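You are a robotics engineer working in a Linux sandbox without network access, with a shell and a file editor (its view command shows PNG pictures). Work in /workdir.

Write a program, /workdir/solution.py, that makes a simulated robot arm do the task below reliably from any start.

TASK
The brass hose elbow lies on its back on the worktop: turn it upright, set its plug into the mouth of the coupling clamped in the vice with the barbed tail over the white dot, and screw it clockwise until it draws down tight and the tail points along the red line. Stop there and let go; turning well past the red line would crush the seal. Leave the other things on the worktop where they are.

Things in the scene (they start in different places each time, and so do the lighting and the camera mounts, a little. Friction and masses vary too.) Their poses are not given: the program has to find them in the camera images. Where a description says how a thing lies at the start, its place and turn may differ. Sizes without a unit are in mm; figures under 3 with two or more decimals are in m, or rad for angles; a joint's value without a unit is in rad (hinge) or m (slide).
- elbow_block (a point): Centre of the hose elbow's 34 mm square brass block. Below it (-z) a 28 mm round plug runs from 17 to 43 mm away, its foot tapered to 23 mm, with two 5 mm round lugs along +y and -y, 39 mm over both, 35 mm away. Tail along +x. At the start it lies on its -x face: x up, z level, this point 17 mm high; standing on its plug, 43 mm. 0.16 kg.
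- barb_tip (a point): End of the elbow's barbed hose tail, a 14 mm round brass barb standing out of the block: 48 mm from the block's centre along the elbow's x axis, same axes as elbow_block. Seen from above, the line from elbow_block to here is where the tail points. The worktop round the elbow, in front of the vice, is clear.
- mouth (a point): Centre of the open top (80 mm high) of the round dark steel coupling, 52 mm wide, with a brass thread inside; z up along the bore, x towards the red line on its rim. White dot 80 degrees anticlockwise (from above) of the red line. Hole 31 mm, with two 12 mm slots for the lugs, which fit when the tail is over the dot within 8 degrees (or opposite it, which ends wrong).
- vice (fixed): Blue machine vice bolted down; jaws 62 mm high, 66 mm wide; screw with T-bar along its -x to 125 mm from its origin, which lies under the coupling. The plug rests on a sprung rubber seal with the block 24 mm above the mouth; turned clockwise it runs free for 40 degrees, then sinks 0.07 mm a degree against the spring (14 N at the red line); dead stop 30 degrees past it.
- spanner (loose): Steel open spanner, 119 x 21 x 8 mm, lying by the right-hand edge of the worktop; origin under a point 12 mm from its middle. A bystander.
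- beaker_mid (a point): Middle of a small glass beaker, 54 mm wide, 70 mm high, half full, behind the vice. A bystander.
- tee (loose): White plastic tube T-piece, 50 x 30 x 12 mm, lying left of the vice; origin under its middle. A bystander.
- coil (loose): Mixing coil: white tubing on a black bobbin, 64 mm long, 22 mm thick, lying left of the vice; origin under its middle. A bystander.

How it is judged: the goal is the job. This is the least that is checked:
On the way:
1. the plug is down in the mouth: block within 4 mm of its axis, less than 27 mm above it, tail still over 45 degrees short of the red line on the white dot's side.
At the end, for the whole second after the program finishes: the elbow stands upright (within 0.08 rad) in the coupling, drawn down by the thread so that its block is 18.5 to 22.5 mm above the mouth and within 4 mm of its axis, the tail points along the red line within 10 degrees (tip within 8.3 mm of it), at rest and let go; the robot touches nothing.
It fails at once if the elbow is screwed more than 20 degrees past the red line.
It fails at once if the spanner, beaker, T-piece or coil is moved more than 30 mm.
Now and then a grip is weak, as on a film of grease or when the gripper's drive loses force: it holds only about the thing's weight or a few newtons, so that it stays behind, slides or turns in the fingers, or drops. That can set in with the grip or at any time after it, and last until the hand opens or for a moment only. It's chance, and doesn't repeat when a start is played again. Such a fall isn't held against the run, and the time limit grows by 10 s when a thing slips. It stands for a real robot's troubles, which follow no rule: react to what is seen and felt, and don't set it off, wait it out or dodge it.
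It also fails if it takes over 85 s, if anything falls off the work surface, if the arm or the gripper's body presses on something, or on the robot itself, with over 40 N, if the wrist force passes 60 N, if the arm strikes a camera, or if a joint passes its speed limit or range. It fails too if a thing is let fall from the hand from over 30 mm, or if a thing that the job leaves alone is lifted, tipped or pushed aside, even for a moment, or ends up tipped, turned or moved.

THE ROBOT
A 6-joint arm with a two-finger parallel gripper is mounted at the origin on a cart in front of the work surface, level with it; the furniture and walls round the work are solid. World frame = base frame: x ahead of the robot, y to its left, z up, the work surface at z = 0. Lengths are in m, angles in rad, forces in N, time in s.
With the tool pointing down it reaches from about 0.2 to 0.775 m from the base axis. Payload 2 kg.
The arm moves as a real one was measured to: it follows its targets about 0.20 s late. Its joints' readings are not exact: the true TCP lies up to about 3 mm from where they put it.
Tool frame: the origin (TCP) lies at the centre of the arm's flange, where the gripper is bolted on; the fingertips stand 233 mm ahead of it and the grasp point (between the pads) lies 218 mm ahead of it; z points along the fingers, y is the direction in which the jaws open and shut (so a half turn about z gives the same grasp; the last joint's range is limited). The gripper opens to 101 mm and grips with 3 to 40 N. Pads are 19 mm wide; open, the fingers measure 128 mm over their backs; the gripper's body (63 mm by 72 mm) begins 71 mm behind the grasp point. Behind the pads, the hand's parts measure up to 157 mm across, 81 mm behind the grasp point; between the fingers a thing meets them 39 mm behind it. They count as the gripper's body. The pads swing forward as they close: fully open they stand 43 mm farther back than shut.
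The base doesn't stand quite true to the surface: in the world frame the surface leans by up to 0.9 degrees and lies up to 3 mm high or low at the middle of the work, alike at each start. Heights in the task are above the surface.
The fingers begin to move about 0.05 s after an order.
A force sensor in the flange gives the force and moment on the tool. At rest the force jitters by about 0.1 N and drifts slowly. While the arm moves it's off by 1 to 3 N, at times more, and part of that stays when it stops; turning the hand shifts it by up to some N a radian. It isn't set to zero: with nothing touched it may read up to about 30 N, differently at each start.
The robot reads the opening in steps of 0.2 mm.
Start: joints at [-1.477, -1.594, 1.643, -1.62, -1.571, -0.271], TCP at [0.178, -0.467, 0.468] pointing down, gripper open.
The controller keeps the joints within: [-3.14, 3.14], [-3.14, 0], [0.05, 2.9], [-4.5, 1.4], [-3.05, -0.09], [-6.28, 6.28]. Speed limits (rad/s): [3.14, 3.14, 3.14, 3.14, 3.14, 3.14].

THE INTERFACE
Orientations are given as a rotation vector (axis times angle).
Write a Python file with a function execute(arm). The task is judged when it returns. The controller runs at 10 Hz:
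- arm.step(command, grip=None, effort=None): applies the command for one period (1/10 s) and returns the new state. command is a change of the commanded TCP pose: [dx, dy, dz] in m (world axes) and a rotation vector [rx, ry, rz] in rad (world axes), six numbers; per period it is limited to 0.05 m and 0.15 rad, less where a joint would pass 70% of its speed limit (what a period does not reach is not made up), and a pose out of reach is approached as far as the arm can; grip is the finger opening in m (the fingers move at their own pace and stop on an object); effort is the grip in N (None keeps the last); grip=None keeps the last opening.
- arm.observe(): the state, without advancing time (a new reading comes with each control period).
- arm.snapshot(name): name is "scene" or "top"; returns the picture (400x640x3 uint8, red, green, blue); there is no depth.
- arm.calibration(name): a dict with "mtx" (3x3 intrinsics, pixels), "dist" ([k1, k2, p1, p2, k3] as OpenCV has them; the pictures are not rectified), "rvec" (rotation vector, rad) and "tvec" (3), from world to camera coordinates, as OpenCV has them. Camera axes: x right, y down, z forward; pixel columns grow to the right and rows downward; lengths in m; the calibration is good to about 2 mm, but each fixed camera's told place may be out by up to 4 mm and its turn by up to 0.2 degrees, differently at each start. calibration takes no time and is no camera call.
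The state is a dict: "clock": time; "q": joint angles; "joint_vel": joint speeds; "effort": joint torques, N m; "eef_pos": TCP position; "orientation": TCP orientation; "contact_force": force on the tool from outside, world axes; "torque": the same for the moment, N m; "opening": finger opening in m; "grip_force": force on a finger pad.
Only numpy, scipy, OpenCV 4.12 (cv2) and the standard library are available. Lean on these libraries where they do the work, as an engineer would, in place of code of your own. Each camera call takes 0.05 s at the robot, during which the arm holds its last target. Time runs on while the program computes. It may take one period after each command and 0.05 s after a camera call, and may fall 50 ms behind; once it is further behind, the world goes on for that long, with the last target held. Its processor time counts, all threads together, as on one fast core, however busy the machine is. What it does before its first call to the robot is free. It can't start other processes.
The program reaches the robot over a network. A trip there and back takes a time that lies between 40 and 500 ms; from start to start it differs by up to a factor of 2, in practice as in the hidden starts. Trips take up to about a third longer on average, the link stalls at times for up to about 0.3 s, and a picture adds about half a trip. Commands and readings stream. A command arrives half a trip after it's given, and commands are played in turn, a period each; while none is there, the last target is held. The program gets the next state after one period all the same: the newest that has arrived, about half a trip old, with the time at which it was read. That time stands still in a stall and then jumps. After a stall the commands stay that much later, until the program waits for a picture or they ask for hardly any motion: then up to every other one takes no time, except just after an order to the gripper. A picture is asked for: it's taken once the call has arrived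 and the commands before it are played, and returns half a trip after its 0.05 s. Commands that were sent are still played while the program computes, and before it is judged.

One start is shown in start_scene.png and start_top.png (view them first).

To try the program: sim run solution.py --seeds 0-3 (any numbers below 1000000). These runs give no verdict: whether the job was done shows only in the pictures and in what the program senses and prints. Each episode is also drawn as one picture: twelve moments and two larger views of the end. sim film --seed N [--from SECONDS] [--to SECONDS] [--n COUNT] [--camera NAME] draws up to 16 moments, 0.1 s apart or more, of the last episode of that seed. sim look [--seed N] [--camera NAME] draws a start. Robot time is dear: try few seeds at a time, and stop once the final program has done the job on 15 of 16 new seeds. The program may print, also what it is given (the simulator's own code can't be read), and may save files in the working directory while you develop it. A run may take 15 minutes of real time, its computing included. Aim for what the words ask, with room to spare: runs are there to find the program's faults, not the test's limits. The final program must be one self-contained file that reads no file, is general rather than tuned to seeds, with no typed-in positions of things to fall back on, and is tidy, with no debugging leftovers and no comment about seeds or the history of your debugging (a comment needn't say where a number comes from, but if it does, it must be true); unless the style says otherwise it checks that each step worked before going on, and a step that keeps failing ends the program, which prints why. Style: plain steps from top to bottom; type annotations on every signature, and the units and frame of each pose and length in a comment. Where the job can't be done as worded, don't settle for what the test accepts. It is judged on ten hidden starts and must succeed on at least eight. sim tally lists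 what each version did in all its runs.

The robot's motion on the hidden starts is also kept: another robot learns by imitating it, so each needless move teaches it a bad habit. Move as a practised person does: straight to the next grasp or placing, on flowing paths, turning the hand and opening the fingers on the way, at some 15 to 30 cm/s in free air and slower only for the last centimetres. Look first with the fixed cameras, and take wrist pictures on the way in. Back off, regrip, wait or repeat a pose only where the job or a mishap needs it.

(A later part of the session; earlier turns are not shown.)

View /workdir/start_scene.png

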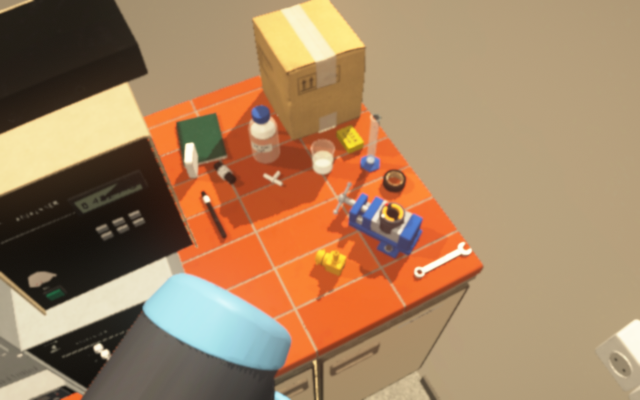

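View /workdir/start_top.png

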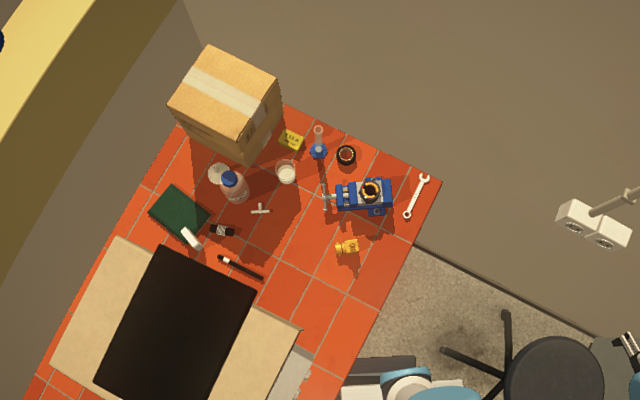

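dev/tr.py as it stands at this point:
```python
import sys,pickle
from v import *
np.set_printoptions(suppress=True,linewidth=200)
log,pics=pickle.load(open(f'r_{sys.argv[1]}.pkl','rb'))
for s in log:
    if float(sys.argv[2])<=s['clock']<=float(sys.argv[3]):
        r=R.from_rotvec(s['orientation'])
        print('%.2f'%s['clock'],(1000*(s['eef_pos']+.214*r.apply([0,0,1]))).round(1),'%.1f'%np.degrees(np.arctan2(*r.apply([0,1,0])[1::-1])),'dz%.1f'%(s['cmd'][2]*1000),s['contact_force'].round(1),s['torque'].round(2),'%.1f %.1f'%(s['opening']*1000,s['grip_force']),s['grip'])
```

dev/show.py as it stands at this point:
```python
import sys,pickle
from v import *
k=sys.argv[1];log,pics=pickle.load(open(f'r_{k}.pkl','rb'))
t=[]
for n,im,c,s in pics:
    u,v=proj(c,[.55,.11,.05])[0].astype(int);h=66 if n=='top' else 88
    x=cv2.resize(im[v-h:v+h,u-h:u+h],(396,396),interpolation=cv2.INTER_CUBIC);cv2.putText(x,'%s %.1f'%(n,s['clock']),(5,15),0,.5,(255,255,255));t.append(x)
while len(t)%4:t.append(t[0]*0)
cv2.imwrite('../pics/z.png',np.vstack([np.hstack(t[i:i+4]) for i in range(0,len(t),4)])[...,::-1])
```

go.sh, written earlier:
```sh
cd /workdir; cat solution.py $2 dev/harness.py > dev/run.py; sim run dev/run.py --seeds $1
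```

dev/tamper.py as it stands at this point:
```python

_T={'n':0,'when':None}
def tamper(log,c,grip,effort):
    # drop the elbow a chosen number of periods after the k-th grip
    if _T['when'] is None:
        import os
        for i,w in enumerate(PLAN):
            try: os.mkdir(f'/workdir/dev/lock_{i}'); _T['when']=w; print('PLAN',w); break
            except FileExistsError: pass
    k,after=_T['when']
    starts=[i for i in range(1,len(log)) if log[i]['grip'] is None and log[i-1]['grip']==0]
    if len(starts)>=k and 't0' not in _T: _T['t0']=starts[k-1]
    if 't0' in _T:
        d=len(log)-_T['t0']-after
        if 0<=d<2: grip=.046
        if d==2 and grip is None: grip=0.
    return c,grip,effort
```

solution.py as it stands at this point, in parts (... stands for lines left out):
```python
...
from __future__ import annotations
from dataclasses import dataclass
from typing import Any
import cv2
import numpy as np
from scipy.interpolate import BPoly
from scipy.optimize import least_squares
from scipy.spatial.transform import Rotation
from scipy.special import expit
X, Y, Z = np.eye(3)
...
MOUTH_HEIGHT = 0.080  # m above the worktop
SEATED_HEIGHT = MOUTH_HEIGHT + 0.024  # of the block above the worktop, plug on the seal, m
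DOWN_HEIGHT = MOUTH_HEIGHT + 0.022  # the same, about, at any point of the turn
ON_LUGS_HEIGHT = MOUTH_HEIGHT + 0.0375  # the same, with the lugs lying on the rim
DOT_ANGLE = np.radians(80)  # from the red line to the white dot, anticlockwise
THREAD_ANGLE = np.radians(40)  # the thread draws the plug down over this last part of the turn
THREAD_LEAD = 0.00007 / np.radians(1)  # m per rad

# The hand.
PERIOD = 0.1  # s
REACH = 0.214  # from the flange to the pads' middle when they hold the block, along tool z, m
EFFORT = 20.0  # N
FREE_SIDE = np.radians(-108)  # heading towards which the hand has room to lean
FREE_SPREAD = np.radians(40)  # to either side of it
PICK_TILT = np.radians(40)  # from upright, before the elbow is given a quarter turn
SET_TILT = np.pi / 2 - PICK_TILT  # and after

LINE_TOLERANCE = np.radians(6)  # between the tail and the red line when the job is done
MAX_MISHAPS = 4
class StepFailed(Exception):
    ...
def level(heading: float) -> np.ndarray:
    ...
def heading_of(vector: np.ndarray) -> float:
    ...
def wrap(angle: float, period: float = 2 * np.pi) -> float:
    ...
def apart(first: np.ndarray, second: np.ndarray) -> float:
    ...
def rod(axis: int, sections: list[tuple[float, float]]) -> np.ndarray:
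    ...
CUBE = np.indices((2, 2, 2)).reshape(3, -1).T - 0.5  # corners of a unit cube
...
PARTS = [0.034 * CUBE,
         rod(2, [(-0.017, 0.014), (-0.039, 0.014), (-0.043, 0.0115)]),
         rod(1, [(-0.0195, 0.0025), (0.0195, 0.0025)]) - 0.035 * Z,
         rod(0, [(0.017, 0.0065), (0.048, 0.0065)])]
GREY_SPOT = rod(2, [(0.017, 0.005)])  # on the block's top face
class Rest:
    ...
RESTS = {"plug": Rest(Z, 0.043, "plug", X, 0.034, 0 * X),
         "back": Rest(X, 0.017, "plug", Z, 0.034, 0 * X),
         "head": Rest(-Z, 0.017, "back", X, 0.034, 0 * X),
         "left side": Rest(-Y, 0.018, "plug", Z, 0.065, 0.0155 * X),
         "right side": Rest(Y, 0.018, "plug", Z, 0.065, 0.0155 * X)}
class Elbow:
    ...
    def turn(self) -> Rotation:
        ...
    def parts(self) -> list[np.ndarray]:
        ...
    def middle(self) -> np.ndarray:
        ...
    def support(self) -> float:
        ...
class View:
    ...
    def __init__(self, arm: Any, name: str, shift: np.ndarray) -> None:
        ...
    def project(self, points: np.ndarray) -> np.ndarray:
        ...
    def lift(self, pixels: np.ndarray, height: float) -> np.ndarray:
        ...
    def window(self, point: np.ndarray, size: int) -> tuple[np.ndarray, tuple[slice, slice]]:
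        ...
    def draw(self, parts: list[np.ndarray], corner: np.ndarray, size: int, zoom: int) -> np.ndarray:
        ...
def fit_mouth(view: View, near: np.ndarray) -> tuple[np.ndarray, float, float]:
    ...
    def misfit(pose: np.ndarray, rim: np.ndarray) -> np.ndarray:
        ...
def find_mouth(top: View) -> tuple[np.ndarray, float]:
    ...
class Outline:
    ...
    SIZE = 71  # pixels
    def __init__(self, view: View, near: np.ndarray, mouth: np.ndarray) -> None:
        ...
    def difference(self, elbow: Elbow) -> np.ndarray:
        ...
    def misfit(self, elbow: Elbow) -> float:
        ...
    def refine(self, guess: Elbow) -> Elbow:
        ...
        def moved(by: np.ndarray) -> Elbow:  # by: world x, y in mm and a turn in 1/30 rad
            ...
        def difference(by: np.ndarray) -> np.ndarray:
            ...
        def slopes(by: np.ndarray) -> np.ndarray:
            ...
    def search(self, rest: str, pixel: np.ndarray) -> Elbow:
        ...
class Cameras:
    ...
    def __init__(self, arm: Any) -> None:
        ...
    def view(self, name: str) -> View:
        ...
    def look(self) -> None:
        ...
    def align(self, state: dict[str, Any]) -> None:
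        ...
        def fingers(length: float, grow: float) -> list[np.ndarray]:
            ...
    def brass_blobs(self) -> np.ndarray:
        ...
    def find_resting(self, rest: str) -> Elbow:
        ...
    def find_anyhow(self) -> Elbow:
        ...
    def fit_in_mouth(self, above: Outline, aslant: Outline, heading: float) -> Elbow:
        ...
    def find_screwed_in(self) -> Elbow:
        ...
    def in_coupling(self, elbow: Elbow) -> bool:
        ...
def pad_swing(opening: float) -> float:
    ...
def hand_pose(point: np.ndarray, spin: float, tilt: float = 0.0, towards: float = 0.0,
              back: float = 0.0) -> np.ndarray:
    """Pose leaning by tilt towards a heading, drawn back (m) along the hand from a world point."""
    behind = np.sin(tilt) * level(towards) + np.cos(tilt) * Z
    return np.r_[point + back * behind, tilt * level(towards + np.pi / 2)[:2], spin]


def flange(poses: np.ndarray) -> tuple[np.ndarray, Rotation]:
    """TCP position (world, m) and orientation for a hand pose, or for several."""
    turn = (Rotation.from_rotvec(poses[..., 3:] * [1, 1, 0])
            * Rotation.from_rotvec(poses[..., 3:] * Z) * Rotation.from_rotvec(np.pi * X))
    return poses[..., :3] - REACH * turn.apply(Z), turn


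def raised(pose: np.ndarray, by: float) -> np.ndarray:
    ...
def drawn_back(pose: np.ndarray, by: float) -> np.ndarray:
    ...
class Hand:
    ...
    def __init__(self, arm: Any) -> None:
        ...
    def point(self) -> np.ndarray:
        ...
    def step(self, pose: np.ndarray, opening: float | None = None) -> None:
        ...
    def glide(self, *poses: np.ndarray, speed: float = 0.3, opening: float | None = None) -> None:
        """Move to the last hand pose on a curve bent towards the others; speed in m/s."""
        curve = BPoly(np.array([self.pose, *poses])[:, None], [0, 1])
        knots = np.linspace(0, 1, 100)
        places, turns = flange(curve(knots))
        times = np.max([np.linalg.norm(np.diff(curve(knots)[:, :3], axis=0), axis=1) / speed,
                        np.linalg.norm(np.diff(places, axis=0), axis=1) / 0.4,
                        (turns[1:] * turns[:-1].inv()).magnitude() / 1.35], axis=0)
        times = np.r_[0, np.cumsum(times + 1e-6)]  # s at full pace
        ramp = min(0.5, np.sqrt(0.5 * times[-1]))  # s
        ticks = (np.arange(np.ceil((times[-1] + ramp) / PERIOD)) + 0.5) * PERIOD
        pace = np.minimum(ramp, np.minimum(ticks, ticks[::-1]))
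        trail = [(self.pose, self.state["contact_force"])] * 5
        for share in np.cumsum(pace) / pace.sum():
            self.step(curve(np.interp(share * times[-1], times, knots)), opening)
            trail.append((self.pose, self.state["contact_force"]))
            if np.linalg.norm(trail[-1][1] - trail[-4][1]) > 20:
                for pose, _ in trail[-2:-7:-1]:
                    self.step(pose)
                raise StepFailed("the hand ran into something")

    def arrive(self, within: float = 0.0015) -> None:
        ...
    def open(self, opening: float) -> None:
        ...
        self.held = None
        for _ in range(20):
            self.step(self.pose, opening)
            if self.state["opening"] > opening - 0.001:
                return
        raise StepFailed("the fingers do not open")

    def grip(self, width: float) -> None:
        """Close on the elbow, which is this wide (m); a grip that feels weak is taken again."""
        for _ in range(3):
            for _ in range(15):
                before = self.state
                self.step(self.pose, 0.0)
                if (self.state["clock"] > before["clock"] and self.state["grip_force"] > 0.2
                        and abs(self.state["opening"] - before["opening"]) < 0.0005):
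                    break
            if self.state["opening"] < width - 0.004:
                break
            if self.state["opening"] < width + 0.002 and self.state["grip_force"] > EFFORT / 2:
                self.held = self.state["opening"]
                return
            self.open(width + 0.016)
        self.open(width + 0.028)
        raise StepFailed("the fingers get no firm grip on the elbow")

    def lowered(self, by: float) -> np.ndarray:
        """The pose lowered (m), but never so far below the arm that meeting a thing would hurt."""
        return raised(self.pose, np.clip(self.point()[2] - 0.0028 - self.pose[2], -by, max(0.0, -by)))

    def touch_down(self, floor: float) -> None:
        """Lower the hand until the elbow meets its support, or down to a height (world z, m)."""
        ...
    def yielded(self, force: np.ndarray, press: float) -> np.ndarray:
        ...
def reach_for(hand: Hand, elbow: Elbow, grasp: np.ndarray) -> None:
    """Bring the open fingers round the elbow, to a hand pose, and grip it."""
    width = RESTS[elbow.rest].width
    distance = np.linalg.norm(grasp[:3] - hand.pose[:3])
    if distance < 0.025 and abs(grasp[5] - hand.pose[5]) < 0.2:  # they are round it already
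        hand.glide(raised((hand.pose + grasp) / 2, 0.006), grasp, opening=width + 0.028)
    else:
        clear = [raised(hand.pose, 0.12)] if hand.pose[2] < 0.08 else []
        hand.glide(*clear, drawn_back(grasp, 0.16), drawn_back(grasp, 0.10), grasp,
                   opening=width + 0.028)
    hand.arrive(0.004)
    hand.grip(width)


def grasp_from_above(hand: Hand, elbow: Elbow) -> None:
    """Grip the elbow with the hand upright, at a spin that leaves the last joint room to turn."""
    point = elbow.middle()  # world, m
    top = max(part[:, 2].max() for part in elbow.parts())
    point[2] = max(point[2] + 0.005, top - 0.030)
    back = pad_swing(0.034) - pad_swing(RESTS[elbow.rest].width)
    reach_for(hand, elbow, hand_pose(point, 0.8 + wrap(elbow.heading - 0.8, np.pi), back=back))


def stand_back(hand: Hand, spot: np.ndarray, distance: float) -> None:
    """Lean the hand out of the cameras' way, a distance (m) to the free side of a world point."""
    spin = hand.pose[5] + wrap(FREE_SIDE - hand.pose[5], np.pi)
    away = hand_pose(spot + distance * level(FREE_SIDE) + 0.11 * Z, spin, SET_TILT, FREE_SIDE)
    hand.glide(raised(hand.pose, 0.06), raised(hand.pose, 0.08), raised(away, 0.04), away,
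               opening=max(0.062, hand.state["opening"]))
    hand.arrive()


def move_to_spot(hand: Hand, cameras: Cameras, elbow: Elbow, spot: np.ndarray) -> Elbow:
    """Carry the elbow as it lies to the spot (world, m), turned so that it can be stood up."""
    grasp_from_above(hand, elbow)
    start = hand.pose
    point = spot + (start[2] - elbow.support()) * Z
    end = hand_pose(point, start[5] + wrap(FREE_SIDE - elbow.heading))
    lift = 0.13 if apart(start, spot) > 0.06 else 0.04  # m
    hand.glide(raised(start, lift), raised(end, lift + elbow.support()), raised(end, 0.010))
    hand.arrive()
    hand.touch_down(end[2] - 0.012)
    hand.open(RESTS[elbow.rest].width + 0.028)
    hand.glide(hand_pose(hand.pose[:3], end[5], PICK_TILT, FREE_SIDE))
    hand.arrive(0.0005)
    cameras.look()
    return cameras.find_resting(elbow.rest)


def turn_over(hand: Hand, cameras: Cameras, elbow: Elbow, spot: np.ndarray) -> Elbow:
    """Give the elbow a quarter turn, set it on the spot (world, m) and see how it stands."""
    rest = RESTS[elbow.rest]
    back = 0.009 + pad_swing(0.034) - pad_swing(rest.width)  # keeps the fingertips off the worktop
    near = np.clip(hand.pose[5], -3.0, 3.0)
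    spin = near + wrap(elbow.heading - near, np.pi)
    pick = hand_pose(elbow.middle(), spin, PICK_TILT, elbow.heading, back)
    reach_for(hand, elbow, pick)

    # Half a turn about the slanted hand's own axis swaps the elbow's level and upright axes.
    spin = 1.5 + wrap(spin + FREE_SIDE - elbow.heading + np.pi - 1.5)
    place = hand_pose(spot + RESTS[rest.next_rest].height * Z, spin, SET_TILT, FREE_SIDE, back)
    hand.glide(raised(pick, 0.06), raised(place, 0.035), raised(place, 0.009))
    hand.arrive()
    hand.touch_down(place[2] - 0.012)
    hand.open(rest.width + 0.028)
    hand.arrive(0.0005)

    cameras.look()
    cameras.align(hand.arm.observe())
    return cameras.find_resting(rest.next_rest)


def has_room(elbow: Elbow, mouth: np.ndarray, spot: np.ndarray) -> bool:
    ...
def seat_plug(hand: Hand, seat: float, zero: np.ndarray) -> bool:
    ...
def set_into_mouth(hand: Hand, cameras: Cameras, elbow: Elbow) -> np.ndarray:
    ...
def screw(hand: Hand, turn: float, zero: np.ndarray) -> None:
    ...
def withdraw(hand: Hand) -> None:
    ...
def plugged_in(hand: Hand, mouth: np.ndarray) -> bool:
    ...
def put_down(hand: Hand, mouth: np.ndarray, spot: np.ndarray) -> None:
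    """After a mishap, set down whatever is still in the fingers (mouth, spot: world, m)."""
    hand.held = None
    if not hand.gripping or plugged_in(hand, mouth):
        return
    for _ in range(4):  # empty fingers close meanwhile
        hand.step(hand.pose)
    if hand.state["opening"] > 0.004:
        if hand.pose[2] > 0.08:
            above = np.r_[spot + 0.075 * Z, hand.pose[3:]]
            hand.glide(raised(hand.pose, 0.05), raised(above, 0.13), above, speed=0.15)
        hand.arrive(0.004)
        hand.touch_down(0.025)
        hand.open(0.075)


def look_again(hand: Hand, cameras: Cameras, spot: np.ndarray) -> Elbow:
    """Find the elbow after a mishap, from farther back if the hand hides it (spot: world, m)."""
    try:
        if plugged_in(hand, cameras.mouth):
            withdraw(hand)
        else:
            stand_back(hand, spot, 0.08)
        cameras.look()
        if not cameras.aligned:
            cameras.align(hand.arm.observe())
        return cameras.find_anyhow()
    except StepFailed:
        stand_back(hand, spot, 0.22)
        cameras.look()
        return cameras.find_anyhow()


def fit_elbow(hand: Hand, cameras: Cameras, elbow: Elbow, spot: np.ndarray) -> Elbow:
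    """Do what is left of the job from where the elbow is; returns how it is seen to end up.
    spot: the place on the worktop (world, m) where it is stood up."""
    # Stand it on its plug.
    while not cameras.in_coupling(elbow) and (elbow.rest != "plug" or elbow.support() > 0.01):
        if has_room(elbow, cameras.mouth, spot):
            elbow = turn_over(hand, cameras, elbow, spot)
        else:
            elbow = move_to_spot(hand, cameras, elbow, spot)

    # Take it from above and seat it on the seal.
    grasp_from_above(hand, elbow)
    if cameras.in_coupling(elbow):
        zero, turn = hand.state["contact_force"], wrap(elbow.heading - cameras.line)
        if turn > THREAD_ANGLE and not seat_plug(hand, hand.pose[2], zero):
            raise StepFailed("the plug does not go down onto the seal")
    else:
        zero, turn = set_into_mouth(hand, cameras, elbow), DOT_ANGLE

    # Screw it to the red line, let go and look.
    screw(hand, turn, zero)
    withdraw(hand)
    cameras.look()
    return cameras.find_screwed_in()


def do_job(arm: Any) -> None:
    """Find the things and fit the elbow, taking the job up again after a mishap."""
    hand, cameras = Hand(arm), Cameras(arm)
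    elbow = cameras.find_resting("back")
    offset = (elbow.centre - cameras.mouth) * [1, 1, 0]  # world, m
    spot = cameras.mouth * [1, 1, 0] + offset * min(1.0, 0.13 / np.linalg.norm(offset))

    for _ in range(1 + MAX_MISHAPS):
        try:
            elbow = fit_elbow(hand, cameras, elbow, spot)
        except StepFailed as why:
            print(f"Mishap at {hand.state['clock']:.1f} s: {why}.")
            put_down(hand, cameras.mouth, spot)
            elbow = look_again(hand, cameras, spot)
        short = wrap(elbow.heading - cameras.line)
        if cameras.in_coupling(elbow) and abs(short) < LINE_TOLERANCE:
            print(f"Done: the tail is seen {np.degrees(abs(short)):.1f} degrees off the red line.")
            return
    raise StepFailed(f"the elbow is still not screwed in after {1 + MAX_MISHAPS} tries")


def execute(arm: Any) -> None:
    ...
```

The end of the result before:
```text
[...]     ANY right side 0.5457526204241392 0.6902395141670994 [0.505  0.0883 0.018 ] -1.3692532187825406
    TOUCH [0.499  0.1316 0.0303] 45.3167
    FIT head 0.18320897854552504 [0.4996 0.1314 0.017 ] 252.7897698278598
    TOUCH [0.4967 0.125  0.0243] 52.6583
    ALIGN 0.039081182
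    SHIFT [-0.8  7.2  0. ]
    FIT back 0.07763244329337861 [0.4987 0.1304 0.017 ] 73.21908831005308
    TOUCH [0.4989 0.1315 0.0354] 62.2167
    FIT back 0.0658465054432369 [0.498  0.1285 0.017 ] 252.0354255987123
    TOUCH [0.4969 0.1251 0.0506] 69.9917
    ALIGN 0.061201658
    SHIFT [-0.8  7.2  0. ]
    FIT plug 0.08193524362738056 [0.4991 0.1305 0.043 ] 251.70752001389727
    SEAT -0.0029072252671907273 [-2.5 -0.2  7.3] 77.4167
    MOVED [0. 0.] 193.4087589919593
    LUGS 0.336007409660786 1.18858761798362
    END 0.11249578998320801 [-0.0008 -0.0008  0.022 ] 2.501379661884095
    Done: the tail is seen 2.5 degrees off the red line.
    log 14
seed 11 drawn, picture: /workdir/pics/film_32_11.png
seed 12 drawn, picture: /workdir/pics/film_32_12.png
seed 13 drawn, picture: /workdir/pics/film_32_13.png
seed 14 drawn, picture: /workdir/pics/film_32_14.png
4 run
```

```bash
cd /workdir; sim film --seed 14 --from 25 --to 38 --n 16 --camera top; cd dev; python3 tr.py 14 25.3 33 | awk 'NR%2==0';python3 show.py 14; python3 - <<'E'
import pickle,numpy as np
log,_=pickle.load(open('r_14.pkl','rb'))
F=np.array([s['contact_force'] for s in log]);d=np.linalg.norm(F-np.median(F,0),axis=1)
print([(round(s['clock'],1),round(x)) for s,x in zip(log,d) if x>22])
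E
```

View /workdir/pics/z.png

```text
picture: /workdir/pics/part_0_14.png
25.45 [499.5 131.9  45.8] 162.0 dz0.0 [ 3.5  4.5 13.2] [2.32 0.33 0.86] 64.2 25.8 0.093
25.65 [499.  131.8  43.9] 162.0 dz0.0 [ 6.4  6.3 -2.9] [-1.31  0.54  0.16] 82.8 0.0 0.093
26.12 [499.  131.8  43.7] 162.0 dz3.0 [ 6.7  6.5 -2.9] [-1.3   0.52  0.16] 92.9 0.0 0.062
26.32 [498.9 131.8  45.7] 161.9 dz14.8 [ 8.1  5.4 -3.7] [-1.35  0.57  0.16] 75.5 0.0 0.062
26.52 [498.8 131.7  60.3] 160.1 dz13.8 [ 5.8  6.4 -5.4] [-1.64  0.62  0.16] 64.2 28.4 0.062
26.72 [498.4 131.7  81.6] 153.8 dz11.1 [ 6.8  6.5 -5.1] [-1.54  0.59  0.18] 64.2 28.4 0.062
26.91 [497.7 131.8  99.2] 143.8 dz9.2 [ 6.8  5.5 -4.3] [-1.45  0.53  0.2 ] 64.2 28.4 0.062
27.12 [496.7 132.  113.7] 130.0 dz7.9 [ 8.1  5.6 -3.8] [-1.35  0.48  0.2 ] 64.2 28.3 0.062
27.32 [495.8 132.1 124.4] 114.1 dz6.9 [ 9.6  6.5 -4. ] [-1.25  0.44  0.22] 64.2 28.3 0.062
27.52 [494.9 132.2 133.1] 96.5 dz6.1 [ 6.5  6.8 -4.5] [-1.17  0.38  0.19] 64.2 28.3 0.062
27.72 [494.  132.3 140.3] 78.2 dz5.3 [ 6.6  6.  -4.6] [-1.08  0.34  0.15] 64.2 28.3 0.062
27.92 [493.2 132.4 146.2] 60.6 dz4.6 [ 6.7  7.1 -5. ] [-1.    0.3   0.13] 64.2 28.3 0.062
28.12 [492.3 132.4 151.2] 44.5 dz3.9 [ 7.6  6.  -3.9] [-0.94  0.27  0.07] 64.2 28.4 0.062
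28.32 [491.5 132.5 155.1] 29.6 dz3.2 [ 6.5  7.  -3.3] [-0.88  0.26  0.02] 64.2 28.4 0.062
28.52 [490.6 132.6 158.2] 15.5 dz2.5 [ 8.3  6.6 -3.9] [-0.81  0.24 -0.01] 64.2 28.4 0.062
28.72 [489.8 132.7 160.2] 1.7 dz1.7 [ 8.2  6.2 -4.1] [-0.73  0.21 -0.04] 64.2 28.4 0.062
28.92 [488.9 132.8 161.2] -12.3 dz0.8 [ 8.2  6.7 -4.9] [-0.66  0.19 -0.11] 64.2 28.4 0.062
29.12 [488.1 132.8 161. ] -26.5 dz-0.3 [ 7.7  7.2 -5. ] [-0.58  0.19 -0.13] 64.2 28.5 0.062
29.32 [487.2 132.9 159.3] -41.2 dz-1.7 [ 9.   5.1 -5. ] [-0.51  0.17 -0.17] 64.2 28.5 0.062
29.52 [486.4 133.  155.7] -56.2 dz-3.9 [ 8.4  6.1 -4. ] [-0.42  0.16 -0.18] 64.2 28.5 0.062
29.71 [485.6 133.1 149.5] -70.6 dz-8.2 [ 7.8  7.2 -4. ] [-0.33  0.14 -0.19] 64.2 28.5 0.062
29.92 [484.9 133.2 136.9] -86.2 dz-23.3 [ 6.6  4.7 -3.9] [-0.22  0.1  -0.17] 64.2 28.5 0.062
30.12 [484.5 133.3 108.9] -99.9 dz-14.6 [ 6.5  5.8 -4.9] [-0.12  0.08 -0.17] 64.2 28.5 0.062
30.32 [484.  133.3  72.8] -105.9 dz-2.9 [ 6.9  5.1 -4.7] [-0.06  0.08 -0.15] 64.2 28.4 0.062
30.52 [483.5 133.3  53.1] -107.2 dz0.0 [ 8.4  5.1 -3.8] [-0.07  0.08 -0.16] 64.2 28.4 None
30.72 [483.5 133.3  48.6] -107.3 dz0.0 [ 8.3  5.2 -3.8] [-0.06  0.08 -0.17] 64.2 28.4 0.0
30.92 [483.5 133.3  48. ] -107.4 dz0.0 [ 8.1  5.5 -3.7] [-0.06  0.07 -0.16] 64.2 28.4 0.0
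31.12 [483.5 133.3  47.9] -107.4 dz0.0 [ 8.3  5.4 -3.3] [-0.06  0.08 -0.17] 64.2 28.4 0.0
31.32 [483.5 133.3  47.9] -107.4 dz0.0 [ 8.2  5.6 -3.6] [-0.06  0.07 -0.16] 64.2 28.4 0.062
31.52 [483.5 133.3  48.1] -107.4 dz8.6 [ 8.1  5.7 -3.7] [-0.06  0.08 -0.17] 64.6 16.9 0.064206
31.72 [483.4 133.2  55.3] -107.3 dz19.0 [ 7.6  6.4 -5.1] [-0.07  0.07 -0.15] 64.6 16.8 0.064206
31.92 [483.5 131.3  80.1] -104.8 dz6.3 [ 7.2  7.1 -5.9] [-0.08  0.05 -0.15] 64.6 16.8 0.064206
32.12 [482.3 123.1 104.9] -95.5 dz0.6 [ 7.4  5.3 -4.3] [-0.3   0.13 -0.15] 64.6 16.8 0.064206
32.32 [480.6 112.3 118. ] -82.7 dz-2.8 [ 8.   6.3 -5.5] [-0.58  0.21 -0.17] 64.6 16.8 0.064206
32.52 [479.  101.3 124.8] -68.7 dz-5.6 [ 6.5  6.4 -3.8] [-0.84  0.28 -0.17] 64.6 16.8 0.064206
32.72 [477.5  90.3 128.3] -54.2 dz-8.3 [ 7.4  7.7 -5.1] [-1.06  0.36 -0.18] 64.6 16.8 0.064206
32.92 [476.1  79.2 129. ] -40.4 dz-10.6 [ 8.9  6.7 -4.7] [-1.24  0.4  -0.16] 64.6 16.8 0.064206
[(9.3, 27), (9.4, 48), (36.6, 25), (36.7, 27), (36.8, 26), (36.9, 26), (70.2, 24)]
```

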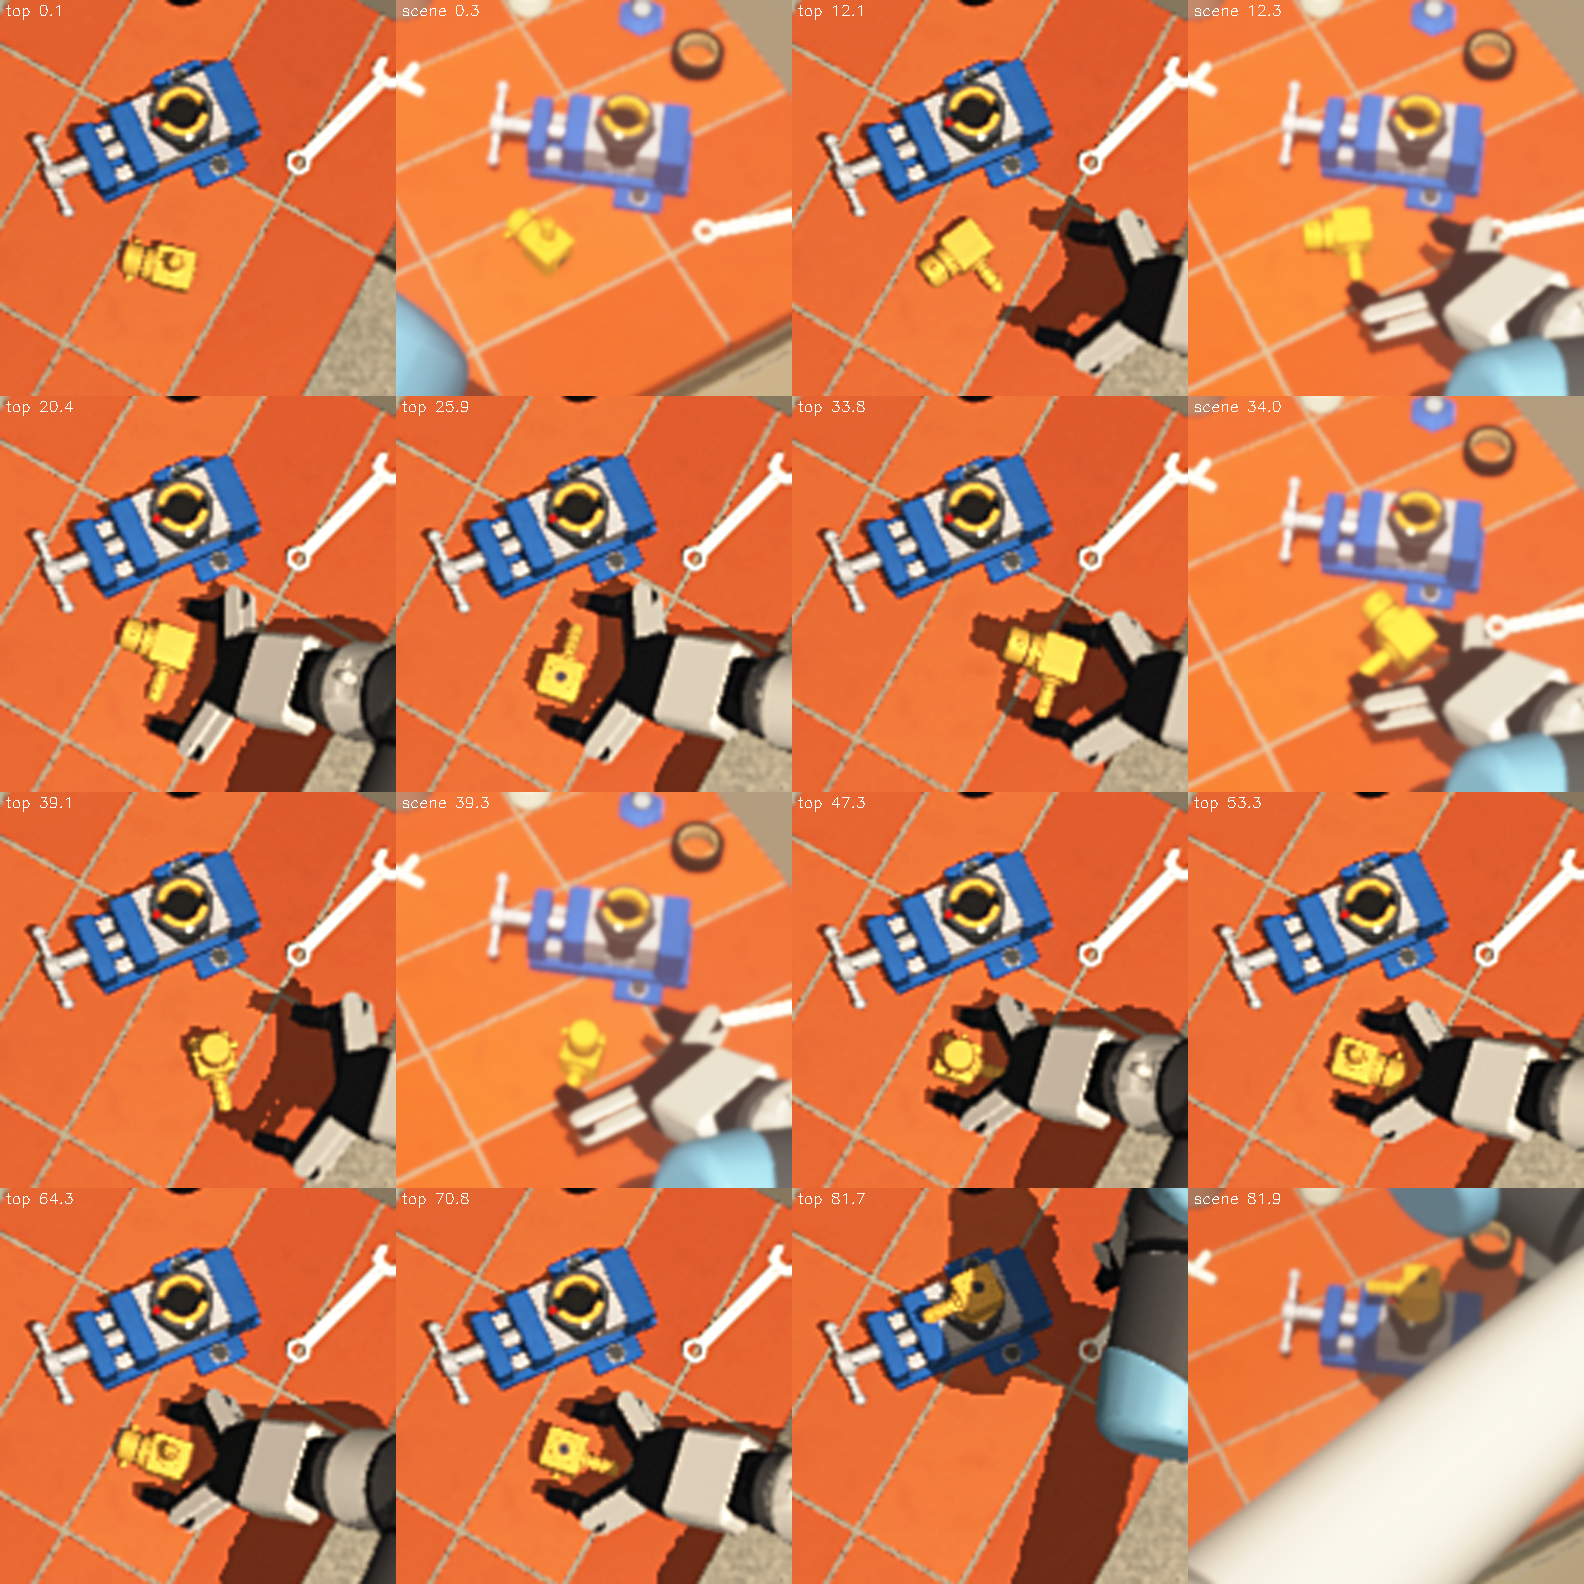

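```bash
cd /workdir; python3 - <<'E'
s=open('solution.py').read()
def rep(a,b):
    global s
    assert s.count(a)==1,a
    s=s.replace(a,b)
def between(a,b,new):
    global s
    i=s.index(a);j=s.index(b,i) if b else len(s);s=s[:i]+new+s[j:]
rep('''        """Move to the last hand pose on a curve bent towards the others; speed in m/s."""''',
'''        """Move to the last hand pose on a curve bent towards the others (speed: m/s). The fingers
        go to the opening (m) on the way, once they are clear of where they were."""''')
rep('''times, knots)), opening)''','''times, knots)),
                      opening if share > 0.35 else None)''')
between('    def grip(self','    def lowered','''    def close(self) -> float:
        """Close the fingers until they stop; returns their opening (m)."""
        for _ in range(15):
            before = self.state
            self.step(self.pose, 0.0)
            still = (self.state["clock"] > before["clock"]
                     and abs(self.state["opening"] - before["opening"]) < 0.0005)
            if still and (self.state["grip_force"] > 0.2 or self.state["opening"] < 0.002):
                break
        return self.state["opening"]

    def grip(self, width: float) -> None:
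        """Close on the elbow, which is this wide (m); a grip that feels wrong is taken again."""
        for _ in range(3):
            opening = self.close()
            if abs(opening - width) < 0.0025 and self.state["grip_force"] > EFFORT / 2:
                self.held = opening
                return
            self.open(min(max(opening, width) + CLEARANCE, WIDEST))
            if opening < width / 2:
                break
        raise StepFailed("the fingers get no firm grip on the elbow")

''')
s=s.replace('width + 0.028','width + CLEARANCE')
rep('''FREE_SIDE =''','''CLEARANCE = 0.028  # how much wider than the elbow the fingers open, m
WIDEST = 0.098  # opening, m
FREE_SIDE =''')
rep('''def flange(''','''def nearest_spin(now: float, wanted: float, period: float, then: float = 0.0) -> float:
    """The nearest spin equivalent to the wanted one that leaves room for a further turn (then)."""
    spins = wrap(wanted, period) + period * np.arange(-2, 3)
    spins = spins[(np.abs(spins) < 5.3) & (np.abs(spins + then) < 5.3)]
    return float(spins[np.argmin(np.abs(spins - now))])


def flange(''')
rep('''def grasp_from_above(hand: Hand, elbow: Elbow) -> None:
    """Grip the elbow with the hand upright, at a spin that leaves the last joint room to turn."""''','''def grasp_from_above(hand: Hand, elbow: Elbow, turn: float) -> None:
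    """Grip the elbow with the hand upright, so that it can then be turned (anticlockwise)."""''')
rep('''    reach_for(hand, elbow, hand_pose(point, 0.8 + wrap(elbow.heading - 0.8, np.pi), back=back))''','''    spin = nearest_spin(hand.pose[5], elbow.heading, np.pi, turn)
    reach_for(hand, elbow, hand_pose(point, spin, back=back))''')
rep('''    spin = hand.pose[5] + wrap(FREE_SIDE - hand.pose[5], np.pi)
''','''    spin = nearest_spin(hand.pose[5], FREE_SIDE, np.pi)
''')
rep('''    grasp_from_above(hand, elbow)
    start = hand.pose
''','''    turn = wrap(FREE_SIDE - elbow.heading)
    grasp_from_above(hand, elbow, turn)
    start = hand.pose
''')
rep('start[5] + wrap(FREE_SIDE - elbow.heading))','start[5] + turn)')
rep('''    near = np.clip(hand.pose[5], -3.0, 3.0)
    spin = near + wrap(elbow.heading - near, np.pi)
''','''    spin = nearest_spin(hand.pose[5], elbow.heading, np.pi)
''')
rep('''    spin = 1.5 + wrap(spin + FREE_SIDE - elbow.heading + np.pi - 1.5)
''','''    # The spin it ends at leaves room for the clockwise turns to the dot and to the red line.
    spin = nearest_spin(spin, spin + FREE_SIDE - elbow.heading + np.pi, 2 * np.pi, -np.pi)
''')
rep('''    grasp_from_above(hand, elbow)
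    if cameras''','''    grasp_from_above(hand, elbow, wrap(cameras.line + DOT_ANGLE - elbow.heading) - DOT_ANGLE)
    if cameras''')
between('    if not hand.gripping or','def look_again','''    if not hand.gripping or plugged_in(hand, mouth) or hand.close() < 0.004:
        return
    if hand.pose[2] > 0.08:
        above = np.r_[spot + 0.075 * Z, hand.pose[3:]]
        hand.glide(raised(hand.pose, 0.05), raised(above, 0.13), above, speed=0.15)
    hand.arrive(0.004)
    hand.touch_down(0.025)
    slope = abs(flange(hand.pose)[1].apply(Y)[2])  # of the jaws: the lower one needs room to open
    hand.glide(raised(hand.pose, 0.003 + slope * CLEARANCE / 2))
    hand.arrive()
    hand.open(min(hand.state["opening"] + CLEARANCE, WIDEST))


''')
rep('offset * min(1.0, 0.13 / np.linalg.norm(offset))','0.135 * offset / np.linalg.norm(offset)')
open('solution.py','w').write(s)
E
cd dev; sed -i 's/if 0<=d<2: grip=.046/if 0<=d<3: grip=.05/; s/if d==2 and/if d==3 and/' tamper.py; rm -rf lock_*; (echo 'PLAN=[(1,11),(2,6),(2,11),(2,15)]'; cat tamper.py) > tp.py; sh go.sh 13-16 dev/tp.py
```

```text
seed 13: ran (28.87 s, 0.53 s of it while the program computed)
  peaks (forces smoothed over 0.04 s; joint_speed as a share of its limit): {'wrist_N': 13.88, 'joint_speed': 0.43}
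  printed:
    FIT back 0.08147052427317478 [0.4862 0.1319 0.017 ] 259.47460077437324
    PLAN (1, 11)
    Mishap at 5.3 s: the elbow slipped in the fingers.
    ALIGN 0.08155176
    SHIFT [ 0.9  2.8 -0. ]
    ANY plug 0.280784833981491 0.38237992571362883 [0.5168 0.1345 0.043 ] 97.33332624289777
    ANY back 0.08959906994320949 0.09159973742315676 [0.521  0.1327 0.017 ] 272.3894286846508
    ANY head 0.22857647218826838 0.24321579741251753 [0.5215 0.1331 0.017 ] 88.59166310371329
    ANY left side 0.29742445068577195 0.22199421893403518 [0.5217 0.1325 0.018 ] 274.84816022750397
    ANY right side 0.2872044896009241 0.20454374295074934 [0.5208 0.1329 0.018 ] 272.86167423273406
    TOUCH [0.5189 0.1347 0.0512] 14.6917
    ALIGN 0.052153412
    SHIFT [ 1.3  3.2 -0. ]
    FIT plug 0.09146547896294444 [0.5222 0.1395 0.043 ] 251.35575258801376
    SEAT -0.005857356038163758 [-1.1  2.1  5.5] 23.0667
    MOVED [-0.1  1.5] 112.37988438686915
    LUGS 0.13571347347701948 0.49997185309805636
    END 0.11605206608551705 [-0.0018 -0.0004  0.022 ] 1.2542563122369186
    Done: the tail is seen 1.3 degrees off the red line.
    log 15
seed 14: stopped at 18.05 s: the arm or the gripper's body pressed on something with over 40 N (gripper body on coupling_c5) (18.05 s, 0.53 s of it while the program computed)
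  peaks (forces smoothed over 0.04 s; joint_speed as a share of its limit): {'wrist_N': 38.03, 'joint_speed': 0.57}
  printed:
    FIT back 0.06210070881526539 [0.4989 0.1316 0.017 ] 257.79590014351896
    PLAN (2, 6)
    TOUCH [0.4841 0.1257 0.0435] 9.4167
    ALIGN 0.052842602
    SHIFT [-0.8  7.1  0. ]
    FIT plug 0.07750186125285968 [0.4863 0.1312 0.043 ] 251.49805186193484
    Mishap at 12.6 s: the elbow slipped in the fingers.
    ANY plug 0.27657845773778644 0.43697411331686087 [0.5521 0.0728 0.043 ] 228.03943715879
    ANY back 0.1790674651234025 0.15344012168234483 [0.5594 0.0672 0.017 ] 308.1165672132218
    ANY head 0.2563500910008932 0.24204309558711898 [0.5583 0.0677 0.017 ] 124.7095346974014
    ANY left side 0.05766095806346116 0.13415168036111846 [0.56   0.0678 0.018 ] 310.3837726826383
    ANY right side 0.364027057288201 0.3261546238801116 [0.5464 0.0779 0.018 ] 154.99133662487563
seed 15: ran (48.73 s, 0.97 s of it while the program computed)
  peaks (forces smoothed over 0.04 s; joint_speed as a share of its limit): {'wrist_N': 34.89, 'joint_speed': 0.63}
  printed:
    FIT back 0.13545124928522706 [0.4251 0.1104 0.017 ] 261.62240442705075
    PLAN (2, 11)
    TOUCH [0.4687 0.0985 0.0453] 9.0167
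    ALIGN 0.05897551
    SHIFT [-1.9  3.7  0. ]
    FIT plug 0.13932286686315412 [0.4732 0.1061 0.043 ] 251.20963369896384
    Mishap at 12.7 s: the elbow slipped in the fingers.
    ANY plug 0.38315705701142866 0.330703563076302 [0.4968 0.0346 0.043 ] 71.33379775363076
    ANY back 0.2996671081888429 0.21193528787884452 [0.5005 0.0313 0.017 ] 248.71495078229455
    ANY head 0.34646699374280343 0.25802410212007976 [0.5017 0.0334 0.017 ] 63.324923834578
    ANY left side 0.18836686900655597 0.09320165114060826 [0.5008 0.0309 0.018 ] 251.46592349249
    ANY right side 0.4562309791240704 0.19506438598229864 [0.4986 0.0318 0.018 ] 244.8525805400991
    TOUCH [0.4708 0.1052 0.043 ] 22.9
    ALIGN 0.061905473
    SHIFT [-1.9  3.3  0. ]
    FIT plug 0.12718539799771833 [0.4572 0.1079 0.043 ] -17.001110010696458
    Mishap at 29.3 s: the hand ran into something.
    TOUCH [0.4707 0.105  0.0707] 32.275
    ANY plug 0.1404697165447415 0.14358783001879763 [0.469  0.1046 0.043 ] 102.75418236324789
    ANY back 0.4462045355276317 0.6707385305915623 [0.4725 0.1033 0.017 ] 280.334511751591
    ANY head 0.1733048325442319 0.6918350117760694 [0.4724 0.1034 0.017 ] 102.35257507858505
    ANY left side 0.6406497315539392 0.810138272217154 [0.4731 0.1034 0.018 ] 280.4192650069079
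    ANY right side 0.6470628292676066 0.6918268390455877 [0.472  0.1034 0.018 ] 279.09036524862364
    SEAT 0.0010921815378021615 [-3.  -0.9  7.1] 42.8583
    MOVED [-0. -0.] 137.8742121723433
    LUGS 0.1791770106802772 0.7363875325707872
    END 0.2733728703575199 [-0.0018  0.0006  0.022 ] -1.0342907936394112
    Done: the tail is seen 1.0 degrees off the red line.
    log 17
seed 16: ran (32.09 s, 0.45 s of it while the program computed)
  peaks (forces smoothed over 0.04 s; joint_speed as a share of its limit): {'wrist_N': 22.72, 'joint_speed': 0.58}
  printed:
    FIT back 0.05760145733691183 [0.4691 0.0656 0.017 ] 269.68812547961676
    PLAN (2, 15)
    TOUCH [0.5041 0.0614 0.0513] 8.1167
    ALIGN 0.06918857
    SHIFT [-2.2 -2.1  0. ]
    FIT plug 0.07599710808881448 [0.5081 0.0683 0.043 ] 251.5300656614776
    Mishap at 12.2 s: the elbow slipped in the fingers.
    TOUCH [0.5063 0.0679 0.0745] 15.275
    ANY plug 0.09060135866956551 0.07380208367405773 [0.5071 0.0672 0.043 ] 192.20930986112177
    ANY back 0.3329947955361636 0.580817633706227 [0.5116 0.0647 0.017 ] 4.40245021808866
    ANY head 0.10104997690288516 0.4544725944543929 [0.511  0.0648 0.017 ] 191.85188445519293
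    ANY left side 0.5071024187604121 0.7551157822443948 [0.5108 0.0653 0.018 ] 4.538985187263433
    ANY right side 0.5027819476889179 0.7361188472798359 [0.511  0.0642 0.018 ] 15.566220557341607
    SEAT 0.0006338177825807312 [-1.2  0.3  7. ] 26.2667
    MOVED [ 0. -0.] 192.69078525785108
    LUGS 0.146371631200679 0.5507102922396027
    END 0.16563288254350345 [-0.0011  0.0002  0.022 ] 0.7940265273607923
    Done: the tail is seen 0.8 degrees off the red line.
    log 16
seed 13 drawn, picture: /workdir/pics/film_36_13.png
seed 14 drawn, picture: /workdir/pics/film_36_14.png
seed 15 drawn, picture: /workdir/pics/film_36_15.png
seed 16 drawn, picture: /workdir/pics/film_36_16.png
4 run
```

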